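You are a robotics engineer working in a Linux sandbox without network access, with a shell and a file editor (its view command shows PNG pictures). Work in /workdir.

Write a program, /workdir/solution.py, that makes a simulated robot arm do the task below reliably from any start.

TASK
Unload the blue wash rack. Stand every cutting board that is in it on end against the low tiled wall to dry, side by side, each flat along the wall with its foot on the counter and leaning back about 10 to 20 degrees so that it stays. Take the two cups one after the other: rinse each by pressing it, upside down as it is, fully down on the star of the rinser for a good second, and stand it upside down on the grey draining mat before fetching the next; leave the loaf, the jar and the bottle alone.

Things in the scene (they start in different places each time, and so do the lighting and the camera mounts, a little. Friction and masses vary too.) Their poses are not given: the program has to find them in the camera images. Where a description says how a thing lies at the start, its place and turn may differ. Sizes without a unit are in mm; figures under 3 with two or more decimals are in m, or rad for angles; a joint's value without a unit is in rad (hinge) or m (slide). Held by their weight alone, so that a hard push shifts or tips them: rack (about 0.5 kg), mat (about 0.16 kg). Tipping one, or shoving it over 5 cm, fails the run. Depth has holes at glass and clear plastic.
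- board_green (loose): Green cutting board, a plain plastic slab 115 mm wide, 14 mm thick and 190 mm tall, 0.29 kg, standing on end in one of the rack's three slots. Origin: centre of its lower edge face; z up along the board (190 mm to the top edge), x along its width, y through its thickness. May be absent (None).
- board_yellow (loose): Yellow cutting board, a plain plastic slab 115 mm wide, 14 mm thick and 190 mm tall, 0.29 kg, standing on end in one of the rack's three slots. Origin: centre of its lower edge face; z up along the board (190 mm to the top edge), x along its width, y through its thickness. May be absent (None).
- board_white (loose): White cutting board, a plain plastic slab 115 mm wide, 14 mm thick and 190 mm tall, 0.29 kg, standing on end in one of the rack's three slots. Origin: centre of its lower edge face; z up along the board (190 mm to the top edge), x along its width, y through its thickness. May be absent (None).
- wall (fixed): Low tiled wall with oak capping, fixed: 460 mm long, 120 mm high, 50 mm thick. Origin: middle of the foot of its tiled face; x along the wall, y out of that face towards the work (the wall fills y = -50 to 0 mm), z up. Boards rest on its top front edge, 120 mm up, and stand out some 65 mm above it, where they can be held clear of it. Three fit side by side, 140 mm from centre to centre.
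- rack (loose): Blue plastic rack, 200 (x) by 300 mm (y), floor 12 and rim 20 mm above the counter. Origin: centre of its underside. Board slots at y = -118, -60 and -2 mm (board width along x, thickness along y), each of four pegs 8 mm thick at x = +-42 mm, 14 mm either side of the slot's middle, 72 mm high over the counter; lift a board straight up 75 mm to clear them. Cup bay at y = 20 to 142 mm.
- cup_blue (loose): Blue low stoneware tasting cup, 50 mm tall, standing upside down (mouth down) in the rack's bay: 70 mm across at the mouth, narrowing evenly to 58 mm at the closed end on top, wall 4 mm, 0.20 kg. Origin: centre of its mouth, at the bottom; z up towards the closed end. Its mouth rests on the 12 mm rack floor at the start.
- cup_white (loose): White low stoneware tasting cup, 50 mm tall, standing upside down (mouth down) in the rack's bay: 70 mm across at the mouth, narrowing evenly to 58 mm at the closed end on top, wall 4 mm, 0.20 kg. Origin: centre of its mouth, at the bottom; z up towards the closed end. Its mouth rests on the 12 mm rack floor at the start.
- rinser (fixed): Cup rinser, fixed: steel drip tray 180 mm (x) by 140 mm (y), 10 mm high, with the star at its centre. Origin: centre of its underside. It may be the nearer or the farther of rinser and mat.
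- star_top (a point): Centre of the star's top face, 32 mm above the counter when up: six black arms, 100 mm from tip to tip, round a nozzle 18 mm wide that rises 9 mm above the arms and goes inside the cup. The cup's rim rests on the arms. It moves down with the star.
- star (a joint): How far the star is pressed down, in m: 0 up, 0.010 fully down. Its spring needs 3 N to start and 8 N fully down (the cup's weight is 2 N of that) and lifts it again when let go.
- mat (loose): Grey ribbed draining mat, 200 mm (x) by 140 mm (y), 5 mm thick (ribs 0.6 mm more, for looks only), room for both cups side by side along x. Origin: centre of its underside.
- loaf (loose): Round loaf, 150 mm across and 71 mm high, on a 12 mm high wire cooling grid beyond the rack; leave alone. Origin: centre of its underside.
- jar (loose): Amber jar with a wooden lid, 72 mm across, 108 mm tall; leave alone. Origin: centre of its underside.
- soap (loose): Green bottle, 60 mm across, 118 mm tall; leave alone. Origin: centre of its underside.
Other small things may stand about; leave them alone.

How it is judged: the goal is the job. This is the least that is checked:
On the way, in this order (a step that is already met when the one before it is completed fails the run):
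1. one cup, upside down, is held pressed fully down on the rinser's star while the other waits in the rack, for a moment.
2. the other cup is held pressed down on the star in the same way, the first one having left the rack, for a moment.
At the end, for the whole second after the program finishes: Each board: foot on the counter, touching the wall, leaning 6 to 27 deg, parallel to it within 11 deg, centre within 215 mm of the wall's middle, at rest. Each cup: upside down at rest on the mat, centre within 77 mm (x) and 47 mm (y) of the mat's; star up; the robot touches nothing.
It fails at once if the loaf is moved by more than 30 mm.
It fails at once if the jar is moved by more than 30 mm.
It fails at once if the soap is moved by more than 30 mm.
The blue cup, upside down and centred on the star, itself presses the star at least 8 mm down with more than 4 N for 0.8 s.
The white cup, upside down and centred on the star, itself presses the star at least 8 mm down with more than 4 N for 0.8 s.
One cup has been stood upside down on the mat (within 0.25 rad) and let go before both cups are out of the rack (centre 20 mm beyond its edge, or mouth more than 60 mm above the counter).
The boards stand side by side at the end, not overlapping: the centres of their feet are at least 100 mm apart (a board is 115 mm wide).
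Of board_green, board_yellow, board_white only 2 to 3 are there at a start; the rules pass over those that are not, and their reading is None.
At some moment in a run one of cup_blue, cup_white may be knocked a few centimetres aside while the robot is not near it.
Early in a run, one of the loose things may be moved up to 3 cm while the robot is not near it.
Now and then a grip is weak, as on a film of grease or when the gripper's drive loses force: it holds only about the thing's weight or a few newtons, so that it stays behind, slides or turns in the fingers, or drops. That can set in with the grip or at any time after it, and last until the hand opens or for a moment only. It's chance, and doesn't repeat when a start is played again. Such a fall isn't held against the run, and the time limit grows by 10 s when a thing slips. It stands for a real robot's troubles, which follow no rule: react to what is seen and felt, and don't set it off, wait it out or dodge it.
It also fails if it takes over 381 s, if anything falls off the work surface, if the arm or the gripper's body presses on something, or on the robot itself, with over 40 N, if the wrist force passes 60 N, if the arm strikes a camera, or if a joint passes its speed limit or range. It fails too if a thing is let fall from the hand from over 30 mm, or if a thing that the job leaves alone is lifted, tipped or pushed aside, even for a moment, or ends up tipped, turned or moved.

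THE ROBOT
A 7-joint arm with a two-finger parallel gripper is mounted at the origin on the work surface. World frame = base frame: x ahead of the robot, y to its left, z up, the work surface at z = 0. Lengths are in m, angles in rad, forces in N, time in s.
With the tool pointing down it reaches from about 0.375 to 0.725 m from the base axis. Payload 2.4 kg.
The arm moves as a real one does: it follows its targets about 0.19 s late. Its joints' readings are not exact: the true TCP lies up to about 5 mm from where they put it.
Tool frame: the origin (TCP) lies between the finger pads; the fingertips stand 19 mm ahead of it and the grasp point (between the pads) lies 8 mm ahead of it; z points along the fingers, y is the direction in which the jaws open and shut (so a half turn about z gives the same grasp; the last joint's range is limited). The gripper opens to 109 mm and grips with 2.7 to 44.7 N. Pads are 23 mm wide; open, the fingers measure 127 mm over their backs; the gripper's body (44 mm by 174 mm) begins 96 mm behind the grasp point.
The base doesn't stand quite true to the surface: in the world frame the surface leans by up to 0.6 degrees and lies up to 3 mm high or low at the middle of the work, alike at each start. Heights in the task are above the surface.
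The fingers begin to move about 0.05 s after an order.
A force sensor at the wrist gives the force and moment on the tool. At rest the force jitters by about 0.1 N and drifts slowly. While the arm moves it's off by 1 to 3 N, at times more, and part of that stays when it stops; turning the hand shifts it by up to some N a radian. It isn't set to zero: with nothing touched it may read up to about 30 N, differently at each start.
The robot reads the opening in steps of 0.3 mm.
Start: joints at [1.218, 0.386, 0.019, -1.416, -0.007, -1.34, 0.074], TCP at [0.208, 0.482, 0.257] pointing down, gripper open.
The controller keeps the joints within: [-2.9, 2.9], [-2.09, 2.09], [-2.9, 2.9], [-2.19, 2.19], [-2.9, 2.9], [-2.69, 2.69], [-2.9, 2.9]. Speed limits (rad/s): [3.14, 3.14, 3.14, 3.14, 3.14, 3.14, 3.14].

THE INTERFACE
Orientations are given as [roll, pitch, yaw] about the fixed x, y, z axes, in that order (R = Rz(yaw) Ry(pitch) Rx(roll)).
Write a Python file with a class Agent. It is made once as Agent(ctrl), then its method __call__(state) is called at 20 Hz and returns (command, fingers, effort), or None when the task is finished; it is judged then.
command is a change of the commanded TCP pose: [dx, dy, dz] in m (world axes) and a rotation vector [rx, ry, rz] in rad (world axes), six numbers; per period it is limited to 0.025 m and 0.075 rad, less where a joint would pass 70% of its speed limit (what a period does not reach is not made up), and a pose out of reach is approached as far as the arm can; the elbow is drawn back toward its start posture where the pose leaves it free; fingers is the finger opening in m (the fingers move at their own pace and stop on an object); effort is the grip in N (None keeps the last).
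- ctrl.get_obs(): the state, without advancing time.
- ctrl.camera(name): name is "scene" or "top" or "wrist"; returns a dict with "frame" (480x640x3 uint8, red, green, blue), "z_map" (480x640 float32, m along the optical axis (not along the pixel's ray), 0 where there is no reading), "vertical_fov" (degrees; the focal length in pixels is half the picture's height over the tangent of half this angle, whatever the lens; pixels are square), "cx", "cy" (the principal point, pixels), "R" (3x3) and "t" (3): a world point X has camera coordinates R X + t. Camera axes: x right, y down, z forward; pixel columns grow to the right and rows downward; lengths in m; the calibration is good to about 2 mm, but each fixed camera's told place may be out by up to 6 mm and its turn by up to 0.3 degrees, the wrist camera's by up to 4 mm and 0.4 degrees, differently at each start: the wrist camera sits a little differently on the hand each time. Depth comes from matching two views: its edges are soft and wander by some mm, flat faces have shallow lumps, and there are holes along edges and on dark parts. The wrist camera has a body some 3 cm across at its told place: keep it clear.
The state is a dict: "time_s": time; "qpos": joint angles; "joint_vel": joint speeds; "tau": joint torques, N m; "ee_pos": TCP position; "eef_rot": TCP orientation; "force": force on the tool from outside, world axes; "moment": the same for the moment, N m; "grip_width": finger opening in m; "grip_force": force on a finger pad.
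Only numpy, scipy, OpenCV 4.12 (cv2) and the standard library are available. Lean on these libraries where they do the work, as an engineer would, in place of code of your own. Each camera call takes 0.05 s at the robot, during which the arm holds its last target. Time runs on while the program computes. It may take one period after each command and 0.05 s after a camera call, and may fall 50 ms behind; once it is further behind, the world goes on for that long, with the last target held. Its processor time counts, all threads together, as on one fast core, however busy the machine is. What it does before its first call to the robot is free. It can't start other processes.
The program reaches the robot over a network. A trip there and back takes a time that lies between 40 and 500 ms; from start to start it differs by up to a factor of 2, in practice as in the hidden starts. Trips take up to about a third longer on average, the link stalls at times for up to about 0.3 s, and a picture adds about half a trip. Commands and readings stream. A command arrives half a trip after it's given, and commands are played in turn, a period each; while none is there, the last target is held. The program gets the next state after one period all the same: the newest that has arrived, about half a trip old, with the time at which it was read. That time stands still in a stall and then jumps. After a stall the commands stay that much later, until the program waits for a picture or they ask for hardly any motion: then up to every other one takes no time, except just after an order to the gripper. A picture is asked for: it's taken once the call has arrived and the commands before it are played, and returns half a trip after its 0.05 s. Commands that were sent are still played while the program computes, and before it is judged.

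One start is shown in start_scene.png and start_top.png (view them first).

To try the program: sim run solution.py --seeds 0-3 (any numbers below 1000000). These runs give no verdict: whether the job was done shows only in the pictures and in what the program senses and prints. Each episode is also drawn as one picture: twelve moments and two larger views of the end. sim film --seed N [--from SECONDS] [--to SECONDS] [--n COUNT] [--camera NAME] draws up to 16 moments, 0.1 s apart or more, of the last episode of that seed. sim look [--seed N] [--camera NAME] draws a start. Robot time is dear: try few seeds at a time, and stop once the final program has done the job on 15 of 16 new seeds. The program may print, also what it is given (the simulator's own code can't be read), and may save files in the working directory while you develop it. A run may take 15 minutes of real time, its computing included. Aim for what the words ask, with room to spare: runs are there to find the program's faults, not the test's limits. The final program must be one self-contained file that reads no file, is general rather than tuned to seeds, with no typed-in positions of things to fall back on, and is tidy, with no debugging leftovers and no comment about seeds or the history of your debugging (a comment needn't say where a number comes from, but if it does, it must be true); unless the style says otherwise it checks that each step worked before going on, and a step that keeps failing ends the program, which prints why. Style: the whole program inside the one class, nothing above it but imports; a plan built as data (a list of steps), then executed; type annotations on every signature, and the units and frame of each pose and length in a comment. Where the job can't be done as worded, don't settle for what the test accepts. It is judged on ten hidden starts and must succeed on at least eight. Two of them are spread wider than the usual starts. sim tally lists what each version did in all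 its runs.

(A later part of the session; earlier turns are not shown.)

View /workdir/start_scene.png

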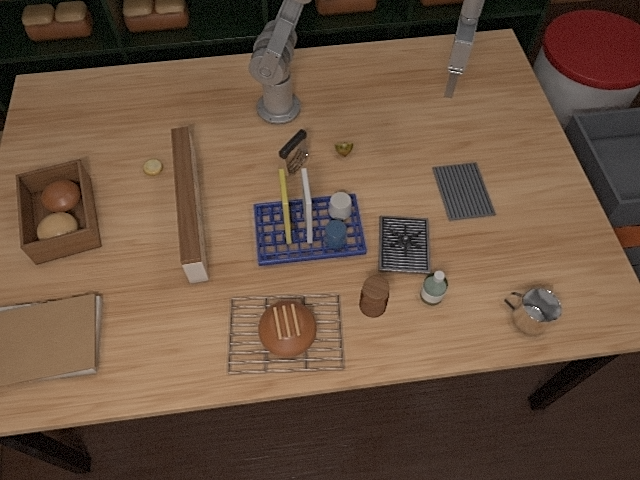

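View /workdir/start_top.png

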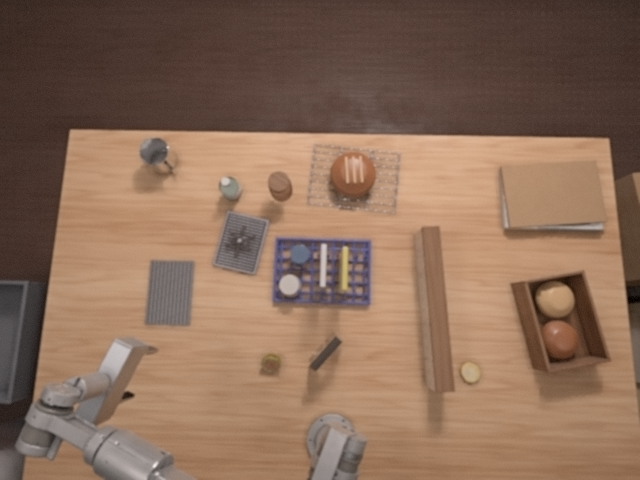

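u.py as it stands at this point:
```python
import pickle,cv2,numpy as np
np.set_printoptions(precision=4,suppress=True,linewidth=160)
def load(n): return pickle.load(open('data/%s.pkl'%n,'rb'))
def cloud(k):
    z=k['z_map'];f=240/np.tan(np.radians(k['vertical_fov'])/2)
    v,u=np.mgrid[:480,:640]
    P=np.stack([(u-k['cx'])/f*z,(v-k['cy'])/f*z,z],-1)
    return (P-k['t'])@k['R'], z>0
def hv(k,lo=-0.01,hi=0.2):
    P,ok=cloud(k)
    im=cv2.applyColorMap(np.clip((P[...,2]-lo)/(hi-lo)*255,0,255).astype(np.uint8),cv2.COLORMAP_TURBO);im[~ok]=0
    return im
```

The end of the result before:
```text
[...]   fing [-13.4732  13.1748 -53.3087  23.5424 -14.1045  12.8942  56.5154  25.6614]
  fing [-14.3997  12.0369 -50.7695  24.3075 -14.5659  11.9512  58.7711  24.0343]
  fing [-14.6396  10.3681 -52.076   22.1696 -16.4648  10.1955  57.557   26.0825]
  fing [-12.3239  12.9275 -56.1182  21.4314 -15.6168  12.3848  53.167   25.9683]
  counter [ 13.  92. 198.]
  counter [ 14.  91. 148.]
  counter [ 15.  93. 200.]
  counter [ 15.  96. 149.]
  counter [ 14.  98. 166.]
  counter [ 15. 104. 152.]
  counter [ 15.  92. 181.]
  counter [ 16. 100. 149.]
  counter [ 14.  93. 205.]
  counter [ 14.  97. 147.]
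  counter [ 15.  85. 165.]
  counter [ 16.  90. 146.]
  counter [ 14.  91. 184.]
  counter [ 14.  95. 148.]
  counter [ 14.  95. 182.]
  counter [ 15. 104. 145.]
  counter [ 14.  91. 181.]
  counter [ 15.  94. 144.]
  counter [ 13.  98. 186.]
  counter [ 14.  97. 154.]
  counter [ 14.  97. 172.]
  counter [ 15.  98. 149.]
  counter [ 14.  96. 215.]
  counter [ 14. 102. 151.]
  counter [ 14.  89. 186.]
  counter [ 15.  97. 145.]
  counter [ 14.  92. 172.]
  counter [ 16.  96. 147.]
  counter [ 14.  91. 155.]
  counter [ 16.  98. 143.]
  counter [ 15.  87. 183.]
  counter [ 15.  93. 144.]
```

```bash
cd /workdir; cat > ex.py <<'E'
import numpy as np, pickle, os, time, sys
from scipy.spatial.transform import Rotation as Ro
class Agent:
    def __init__(s, ctrl):
        s.c=ctrl; s.st=ctrl.get_obs(); s.p=s.st['ee_pos'].copy(); s.R=Ro.from_euler('xyz',s.st['eef_rot']); s.g=s.run(); s.log=[]; s.d={}; s.w=.109
    def __call__(s, st):
        s.st=st; s.log.append((st,s.p.copy()))
        return next(s.g,None)
    def mv(s,p,yaw=0,pitch=0):
        R=Ro.from_euler('xyz',[np.pi,pitch,yaw]);dp=np.array(p)-s.p;dr=(R*s.R.inv()).as_rotvec()
        n=int(max(np.linalg.norm(dp)/.25,np.linalg.norm(dr)/.6,.3)*20)
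        u=np.linspace(0,1,n+1);u=np.diff(3*u**2-2*u**3)
        for k in u:
            s.p=s.p+k*dp
            yield np.r_[dp,dr]*k,s.w,20
        s.R=R
        for i in range(24): yield np.zeros(6),s.w,20
        print(np.round(p,3),'err',np.round((s.st['ee_pos']-s.p)*1e3,1),np.round((Ro.from_euler('xyz',s.st['eef_rot'])*R.inv()).as_rotvec(),3),np.round(s.st['qpos'],2),np.round(s.st['force'],1))
    def snap(s,n):
        s.d[n]=s.c.camera('wrist');s.d[n]['st']=s.st
    def run(s):
        k=s.d['top']=s.c.camera('top')
        z=k['z_map'];f=240/np.tan(np.radians(k['vertical_fov'])/2);v,u=np.mgrid[:480,:640]
        P=(np.stack([(u-k['cx'])/f*z,(v-k['cy'])/f*z,z],-1)-k['t'])@k['R'];F=k['frame'].astype(int)
        q=P[(F[...,2]>F[...,0]+15)&(abs(P[...,2])<.04)];c=np.percentile(q,[2,98],axis=0).mean(0)
        s.snap('start')
        yield from s.mv([.21,.48,.32],1.1)
        yield from s.mv([.45,.4,.25],.5); s.snap('mat')
        yield from s.mv([.45,.3,.32],.2)
        yield from s.mv([c[0],c[1]-.03,.32]); s.snap('rack')
        yield from s.mv([c[0],c[1]-.06,.27]); s.snap('rack2')
        yield from s.mv([.53,-.28,.32]); s.snap('wall')
        s.w=.03
        yield from s.mv([.6,-.35,.26]); s.snap('narrow')
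        for x in(.64,.68,.72): yield from s.mv([x,-.35,.2])
        yield from s.mv([.6,-.35,.26])
        yield from s.mv([.25,-.35,.26])
        s.d['log']=s.log
        fn='/workdir/data/e_%d.pkl'%(c[0]*1000);pickle.dump(s.d,open(fn,'wb'));print(fn)
E
time sim run ex.py --seeds 3-4; ls pics
```

```text
seed 3: ran (28.14 s)
  peaks (forces smoothed over 0.04 s; joint_speed as a share of its limit): {'wrist_N': 2.73, 'joint_speed': 0.6}
  printed:
    [0.21 0.48 0.32] err [1.1 0.  1.1] [-0.001 -0.004  0.001] [ 1.21  0.36  0.02 -1.27 -0.01 -1.51  0.13] [ 4.7 -0.1 -0. ]
    [0.45 0.4  0.25] err [1.6 0.8 0.3] [-0.003 -0.002  0.001] [ 0.82  0.58 -0.06 -1.14  0.03 -1.43  0.26] [ 4.4 -0.   0.4]
    [0.45 0.3  0.32] err [ 1.6 -0.5  1.1] [-0.003 -0.002 -0.001] [ 0.7   0.42 -0.07 -1.19  0.03 -1.53  0.43] [ 4.6 -0.4  0. ]
    [ 0.599 -0.161  0.32 ] err [2.  0.1 0.7] [-0.004 -0.001  0.002] [-0.19  0.61 -0.02 -0.88  0.01 -1.65 -0.21] [4.7 0.1 0.1]
    [ 0.599 -0.191  0.27 ] err [1.2 0.2 1. ] [-0.004 -0.001  0.001] [-0.26  0.62  0.03 -1.   -0.02 -1.52 -0.24] [ 4.9 -0.3  0.3]
    [ 0.53 -0.28  0.32] err [1.8 1.1 1.2] [-0.003 -0.002  0.003] [-0.45  0.54  0.05 -0.99 -0.03 -1.61 -0.41] [ 4.4 -0.3  0.2]
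    [ 0.6  -0.35  0.26] err [2.3 2.1 1.5] [-0.004 -0.002  0.005] [-0.51  0.79  0.13 -0.69 -0.09 -1.66 -0.44] [ 4.6 -0.   0.4]
    [ 0.64 -0.35  0.2 ] err [1.4 0.4 1.5] [-0.004 -0.002  0.002] [-0.5   0.9   0.15 -0.65 -0.12 -1.6  -0.4 ] [ 4.5 -0.3 -0.2]
    [ 0.68 -0.35  0.2 ] err [ 1.  -0.2  1.4] [-0.004 -0.002  0.001] [-0.46  1.07  0.23 -0.28 -0.21 -1.8  -0.4 ] [ 4.6 -0.4 -0. ]
    [ 0.72 -0.35  0.2 ] err [-27.4   2.5  -6.9] [0.001 0.006 0.005] [-0.52  1.09  0.83 -0.22 -0.77 -1.9  -0.36] [ 4.6 -1.  -0.3]
    [ 0.6  -0.35  0.26] err [-22.9   2.6  -8.3] [-0.     0.005  0.007] [-0.7   0.7   0.49 -0.92 -0.31 -1.59 -0.32] [4.8 0.2 0.1]
    [ 0.25 -0.35  0.26] err [-24.    0.7  -7.7] [-0.001  0.004  0.004] [-0.95  0.16  0.05 -1.74 -0.01 -1.24 -0.9 ] [ 5.  -0.3  0.4]
    /workdir/data/e_598.pkl
seed 4: ran (26.9 s)
  peaks (forces smoothed over 0.04 s; joint_speed as a share of its limit): {'wrist_N': 1.77, 'joint_speed': 0.6}
  printed:
    [0.21 0.48 0.32] err [1.1 0.  1.2] [-0.001 -0.004  0.001] [ 1.21  0.36  0.02 -1.27 -0.01 -1.51  0.13] [-11.7  -0.8  -3.6]
    [0.45 0.4  0.25] err [1.4 0.5 0.2] [-0.004 -0.002  0.001] [ 0.82  0.57 -0.06 -1.14  0.03 -1.43  0.27] [-11.4  -0.7  -3.8]
    [0.45 0.3  0.32] err [ 1.3 -0.2  1.2] [-0.003 -0.002 -0.   ] [ 0.7   0.42 -0.07 -1.19  0.02 -1.53  0.43] [-11.5  -0.5  -3.5]
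    [0.504 0.021 0.32 ] err [1.9 0.3 0.7] [-0.004 -0.001  0.001] [ 0.19  0.35 -0.12 -1.3   0.04 -1.49  0.08] [-11.4  -0.5  -3.2]
    [ 0.504 -0.009  0.27 ] err [1.2 0.1 0.5] [-0.004  0.     0.001] [ 0.11  0.35 -0.07 -1.43  0.02 -1.36  0.03] [-11.6  -0.3  -3.5]
    [ 0.53 -0.28  0.32] err [2.8 1.4 1. ] [-0.004 -0.002  0.004] [-0.42  0.55  0.   -0.98 -0.   -1.61 -0.42] [-11.4  -0.2  -3.8]
    [ 0.6  -0.35  0.26] err [2.1 1.1 1.5] [-0.004 -0.002  0.003] [-0.51  0.79  0.11 -0.69 -0.08 -1.66 -0.44] [-11.8  -0.1  -3.9]
    [ 0.64 -0.35  0.2 ] err [1.6 0.5 1.5] [-0.004 -0.002  0.002] [-0.49  0.9   0.14 -0.64 -0.11 -1.6  -0.41] [-11.3  -0.1  -3.5]
    [ 0.68 -0.35  0.2 ] err [1.3 0.1 1.2] [-0.004 -0.002  0.001] [-0.46  1.07  0.23 -0.27 -0.21 -1.8  -0.4 ] [-11.5  -0.4  -3.4]
    [ 0.72 -0.35  0.2 ] err [-27.6   2.2  -6.6] [0.    0.006 0.004] [-0.52  1.09  0.83 -0.22 -0.76 -1.9  -0.35] [-11.8  -0.3  -3.5]
    [ 0.6  -0.35  0.26] err [-23.6   1.6  -7.6] [-0.001  0.005  0.005] [-0.69  0.7   0.47 -0.91 -0.3  -1.59 -0.33] [-11.2  -0.6  -3.8]
    [ 0.25 -0.35  0.26] err [-24.7   0.9  -7.7] [-0.001  0.004  0.003] [-0.94  0.16  0.04 -1.74 -0.01 -1.24 -0.9 ] [-11.6  -0.3  -3.9]
    /workdir/data/e_504.pkl
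seed 3 drawn, picture: /workdir/pics/film_18_3.png
seed 4 drawn, picture: /workdir/pics/film_18_4.png
2 run
a.png
film_18_3.png
film_18_4.png
look_1.png
scene0.png
scene8.png
top0.png
top8.png

real	2m14.896s
user	0m0.134s
sys	0m0.045s
```

```bash
cd /workdir; python3 - <<'E'
from u import *
r=[]
for n in('e_598','e_504'):
  d=load(n)
  r+=[np.hstack([d[c]['frame'][...,::-1] for c in('rack','wall','narrow')]),np.hstack([hv(d[c],-.01,.22) for c in('rack','wall','narrow')])]
cv2.imwrite('pics/a.png',np.vstack(r))
# kinematics fit
from scipy.optimize import least_squares
from scipy.spatial.transform import Rotation as Ro
L=d['log'][::5]
def fk(q,x):
    R=np.eye(3);p=np.zeros(3)
    for i,(a,s) in enumerate(zip('zyzyzyz',[1,1,1,-1,1,-1,1])):
        p=p+R@x[3*i:3*i+3];R=R@Ro.from_euler(a,s*q[i]).as_matrix()
    return p+R@x[21:],R
idx=[5,9,11,15,17,23]
def ex(y):
    x=np.zeros(24);x[idx]=y;return x
s=least_squares(lambda y:np.concatenate([fk(t['qpos'],ex(y))[0]-t['ee_pos'] for t,_ in L]),np.zeros(6));print(s.x,abs(s.fun).max())
for t,p in d['log'][30:90:2]:print(round(t['time_s'],2),p,t['ee_pos'],t['force'])
E
```

View /workdir/pics/a.png

View /workdir/pics/film_18_3.png

```text
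[ 3.8665 -0.0171  0.5209 -0.0414  0.3433  4.0585] 0.05186805087202612
2.28 [0.21 0.48 0.32] [0.2111 0.48   0.3212] [-11.7084  -0.7861  -3.6468]
2.43 [0.2167 0.4778 0.318 ] [0.2111 0.48   0.3212] [-11.5899  -0.8375  -3.5139]
2.53 [0.235  0.4717 0.3127] [0.2111 0.4801 0.3213] [-11.6373  -0.7875  -3.5457]
2.62 [0.2618 0.4627 0.3049] [0.2111 0.4801 0.3213] [-11.7371  -0.9708  -3.665 ]
2.73 [0.2945 0.4518 0.2954] [0.2115 0.48   0.3213] [-11.8025  -0.4899  -3.3604]
2.81 [0.33  0.44  0.285] [0.2129 0.4797 0.3213] [-11.6253  -0.794   -3.4032]
2.93 [0.3655 0.4282 0.2746] [0.2286 0.4756 0.3184] [-12.857    0.9252  -2.2388]
2.97 [0.3982 0.4173 0.2651] [0.2357 0.4732 0.3163] [-12.5252   2.7497  -3.2126]
3.12 [0.425  0.4083 0.2573] [0.2722 0.4603 0.3043] [-12.4287   0.2735  -2.4795]
3.22 [0.4433 0.4022 0.252 ] [0.3032 0.449  0.2945] [-10.6888   0.3869  -2.4221]
3.33 [0.45 0.4  0.25] [0.3432 0.436  0.283 ] [-10.1517  -1.5995  -3.2088]
3.4 [0.45 0.4  0.25] [0.3665 0.4288 0.2764] [-9.733   0.3123 -2.7011]
3.49 [0.45 0.4  0.25] [0.3971 0.417  0.268 ] [-10.9925   0.034   -4.0314]
3.6 [0.45 0.4  0.25] [0.4248 0.4069 0.2597] [-9.7795  1.2039 -3.1104]
3.68 [0.45 0.4  0.25] [0.4395 0.4013 0.2553] [-11.2123  -1.3348  -3.742 ]
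3.77 [0.45 0.4  0.25] [0.4473 0.3987 0.2531] [-10.8523  -0.4147  -3.6534]
3.92 [0.45 0.4  0.25] [0.4504 0.3994 0.2519] [-11.7788  -0.2673  -3.812 ]
3.97 [0.45 0.4  0.25] [0.4506 0.3997 0.2518] [-11.616   -0.6535  -3.7273]
3.97 [0.45 0.4  0.25] [0.4506 0.3997 0.2518] [-11.616   -0.6535  -3.7273]
4.2 [0.45 0.4  0.25] [0.451  0.4006 0.2512] [-11.5874  -0.7465  -3.4417]
4.33 [0.45 0.4  0.25] [0.4514 0.4009 0.2509] [-11.3626  -0.6069  -3.6413]
4.39 [0.45 0.4  0.25] [0.4515 0.4009 0.2508] [-11.5589  -0.8304  -3.5328]
4.53 [0.45 0.4  0.25] [0.4514 0.4005 0.2502] [-11.4225  -0.712   -3.7674]
5.2 [0.45   0.3896 0.2573] [0.4511 0.4    0.2512] [-11.4178  -0.5401  -3.4491]
5.33 [0.45   0.3648 0.2746] [0.4511 0.4001 0.2512] [-11.4283  -0.3456  -3.5592]
5.41 [0.45   0.3352 0.2954] [0.4511 0.4    0.2512] [-11.306   -0.4792  -3.4776]
5.52 [0.45   0.3104 0.3127] [0.4506 0.3985 0.2525] [-11.139    0.0038  -4.7013]
5.62 [0.45 0.3  0.32] [0.4483 0.3924 0.2584] [-11.9013   1.4833  -4.0089]
5.69 [0.45 0.3  0.32] [0.4496 0.3802 0.2668] [-10.4925  -1.4044  -2.5529]
5.81 [0.45 0.3  0.32] [0.4505 0.357  0.2825] [-11.1459   0.2071  -2.3361]
```

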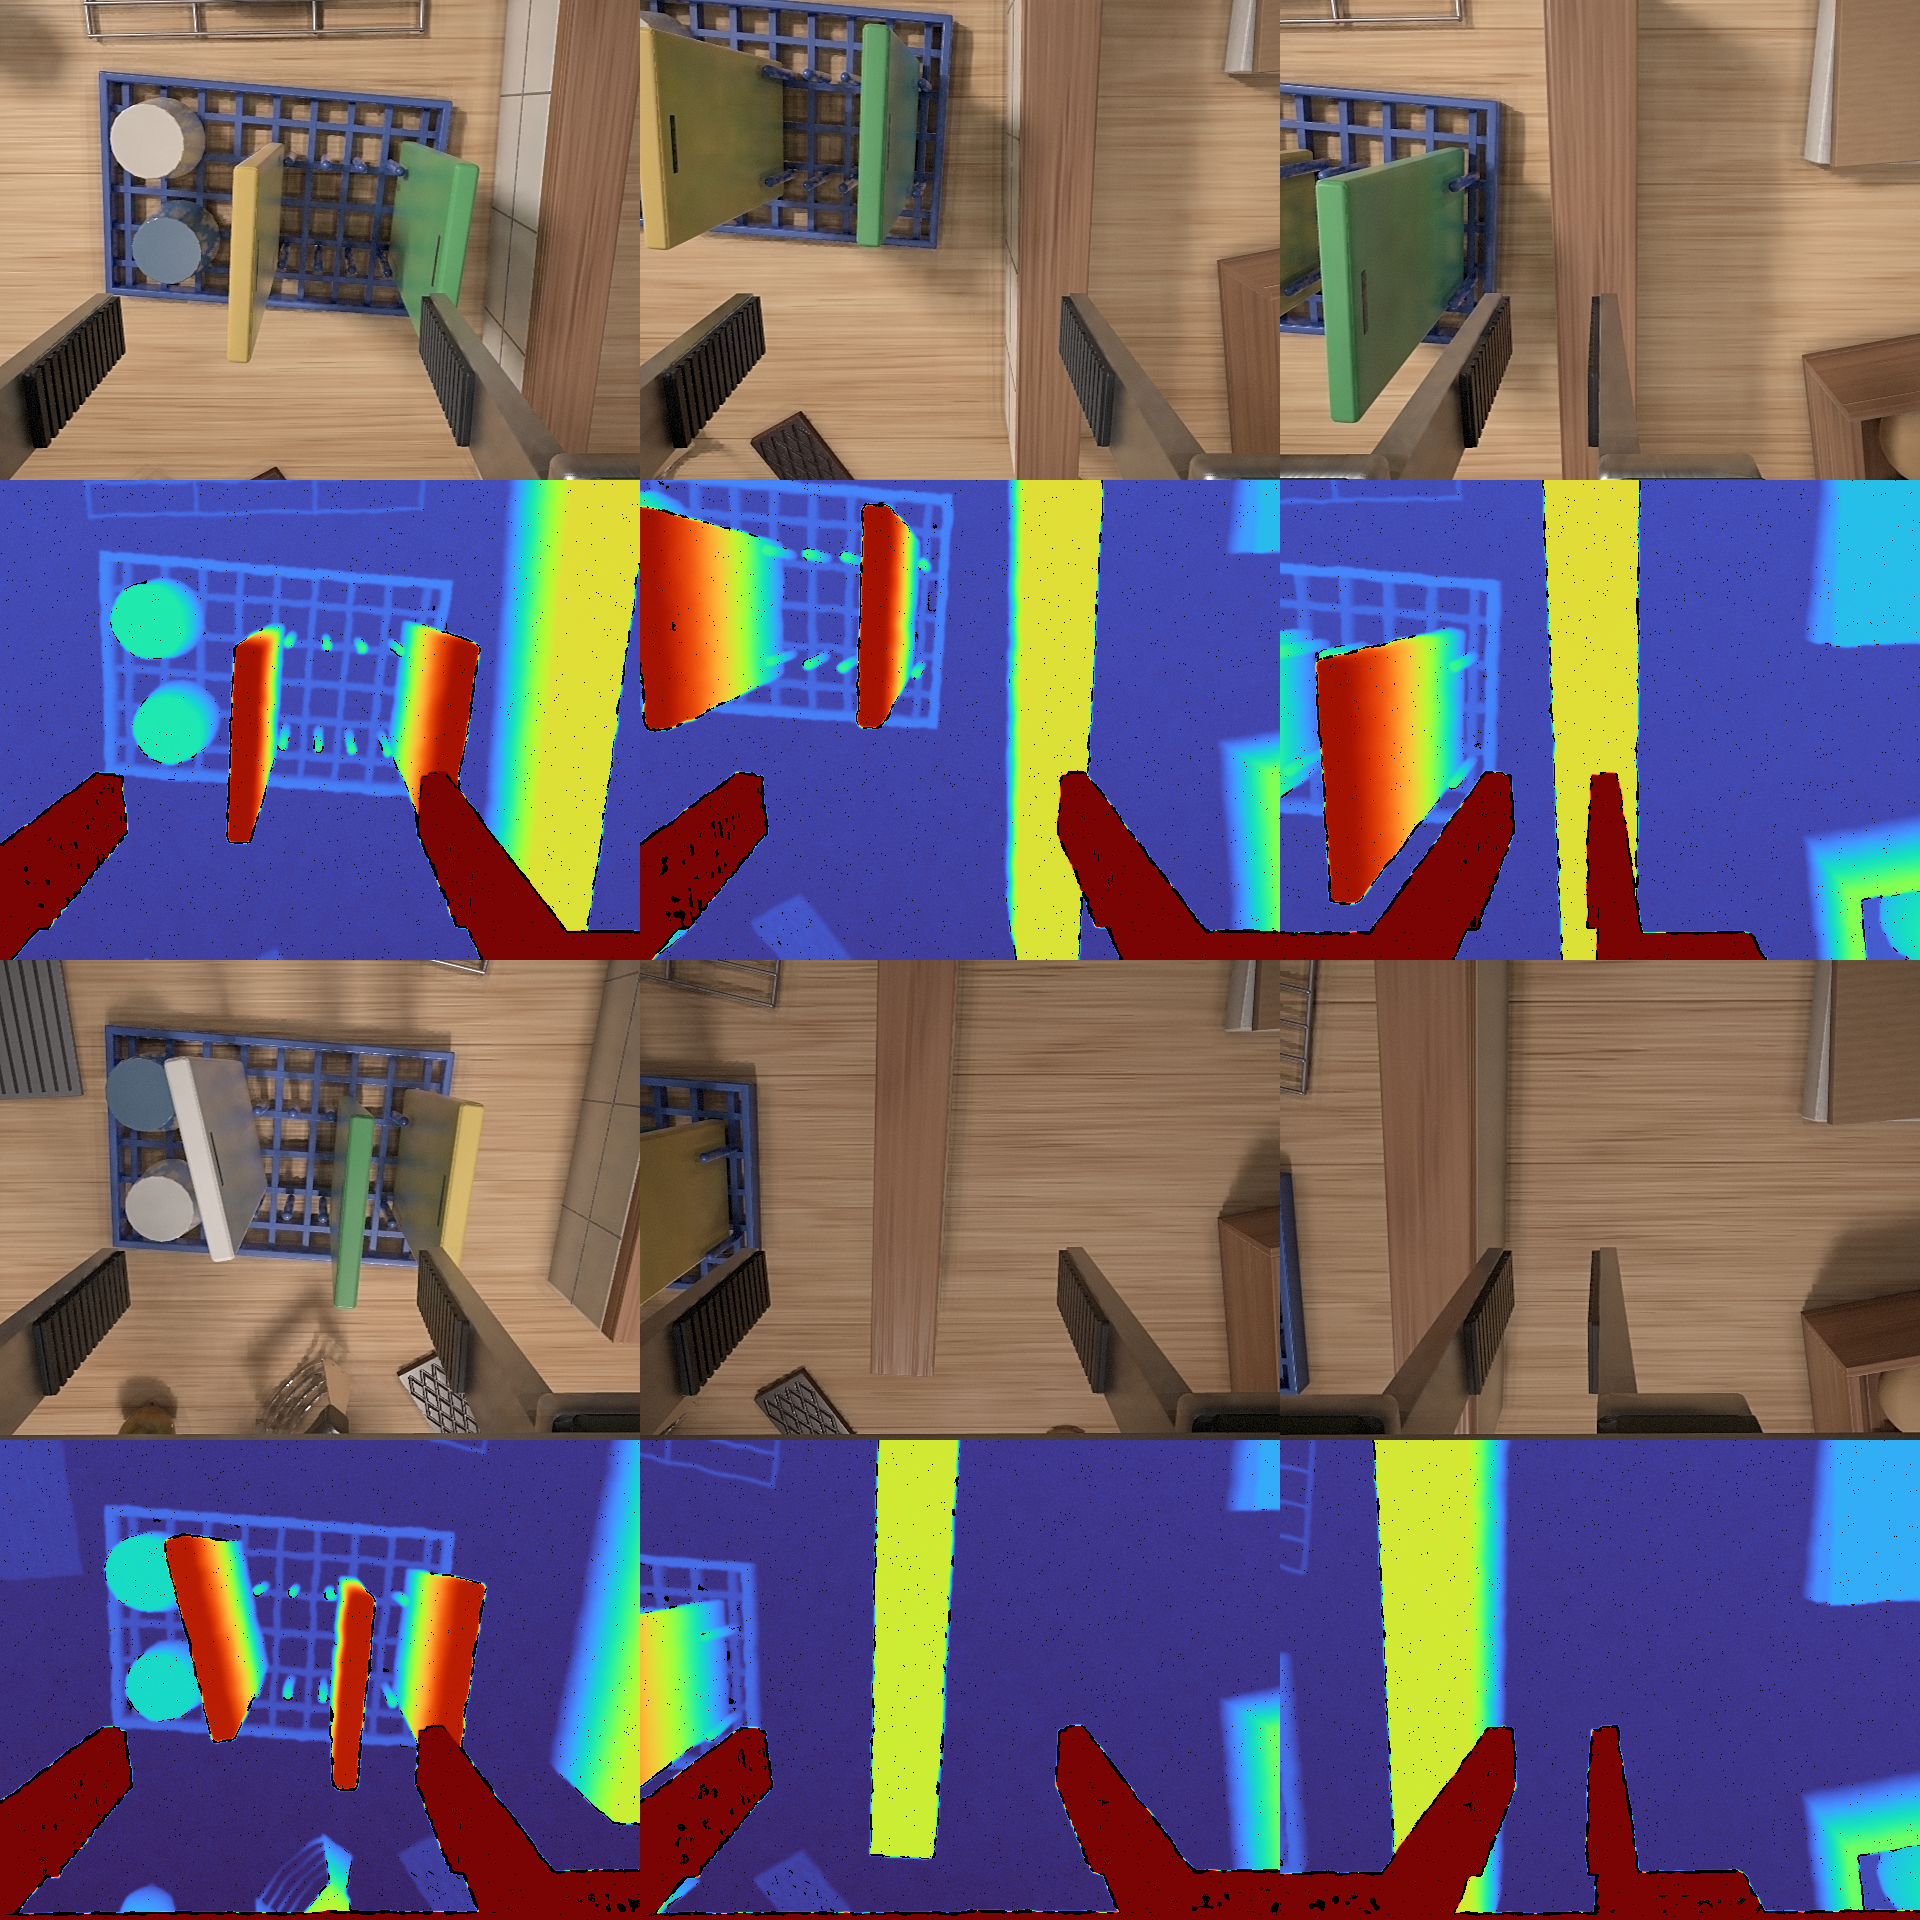

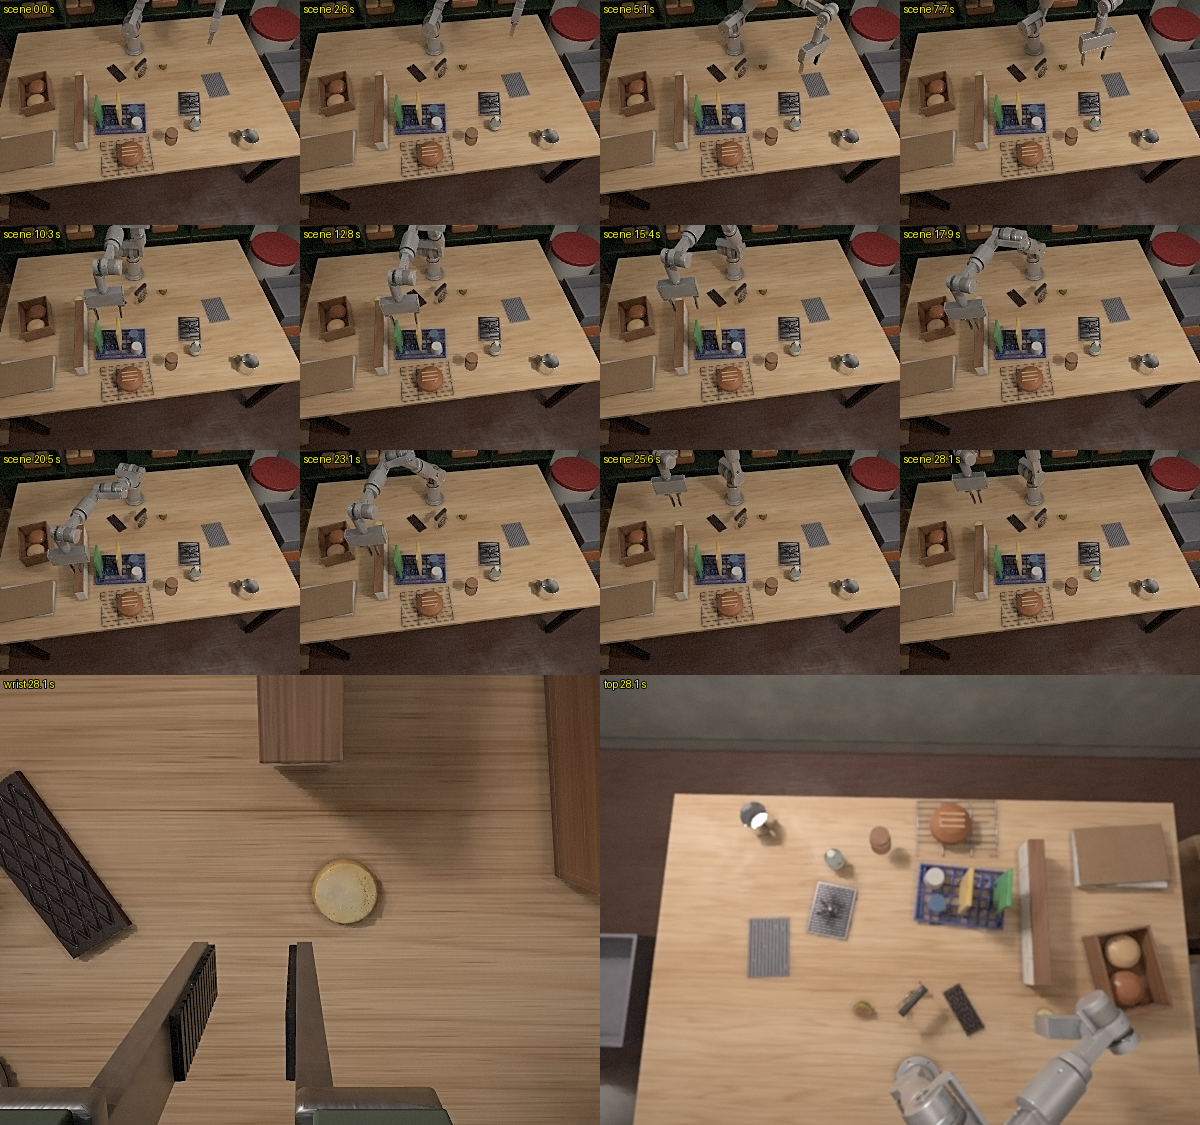

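```bash
cd /workdir; python3 - <<'E'
from u import *
from scipy.optimize import least_squares
from scipy.spatial.transform import Rotation as Ro
d=load('e_504');L=d['log'][::6]
def fk(q,x):
    R=np.eye(3);p=np.zeros(3)
    for i,(a,s) in enumerate(zip('zyzyzyz',[1,1,1,-1,1,-1,1])):
        p=p+R@x[3*i:3*i+3];R=R@Ro.from_euler(a,s*q[i]).as_matrix()
    return p+R@x[21:],R
print([round((Ro.from_matrix(fk(t['qpos'],np.zeros(24))[1]).inv()*Ro.from_euler('xyz',t['eef_rot'])).magnitude(),2) for t,_ in L[::8]])
idx=[5,7,9,10,11,13,15,17,19,21,23]
def ex(y):
    x=np.zeros(24);x[idx]=y;return x
y0=np.array([.3,0,0,0,.4,0,0,.35,0,0,.3])
s=least_squares(lambda y:np.r_[np.concatenate([fk(t['qpos'],ex(y))[0]-t['ee_pos'] for t,_ in L]),1e-4*(y-y0)],y0);print(s.x,abs(s.fun).max())
k=d['narrow'];st=k['st'];P,ok=cloud(k);T=(P[ok]-st['ee_pos'])@Ro.from_euler('xyz',st['eef_rot']).as_matrix();print(st['grip_width'])
for z in np.arange(-.07,.03,.01):
    f=T[(abs(T[:,2]-z)<.003)&(abs(T[:,1])<.07)&(abs(T[:,0])<.03)]
    if len(f):print(round(z,2),np.percentile(f[:,1],[1,99]),np.percentile(f[:,0],[1,99]))
E
```

```text
[3.14, 3.14, 3.14, 3.14, 3.14, 3.14, 3.14, 3.14, 3.14, 3.14]
[ 0.2257  0.0637  0.     -0.0316  0.4676 -0.0316 -0.      0.356  -0.0361  0.      0.3195] 7.4289249982344905e-06
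0.030090000000000002
-0.07 [-0.0351  0.052 ] [0.0027 0.0146]
-0.06 [-0.0232  0.0349] [-0.0044  0.0125]
-0.05 [-0.0249  0.0285] [-0.0101  0.0124]
-0.04 [-0.0273  0.0285] [-0.0123  0.0123]
-0.03 [-0.03    0.0281] [-0.0137  0.0121]
-0.02 [-0.0245  0.0275] [-0.0175  0.0121]
-0.01 [-0.0242  0.0286] [-0.0262  0.0121]
0.0 [-0.0271  0.0281] [-0.0144  0.012 ]
0.01 [-0.0223  0.027 ] [-0.0213  0.012 ]
0.02 [-0.0278  0.0282] [-0.0194  0.0118]
```

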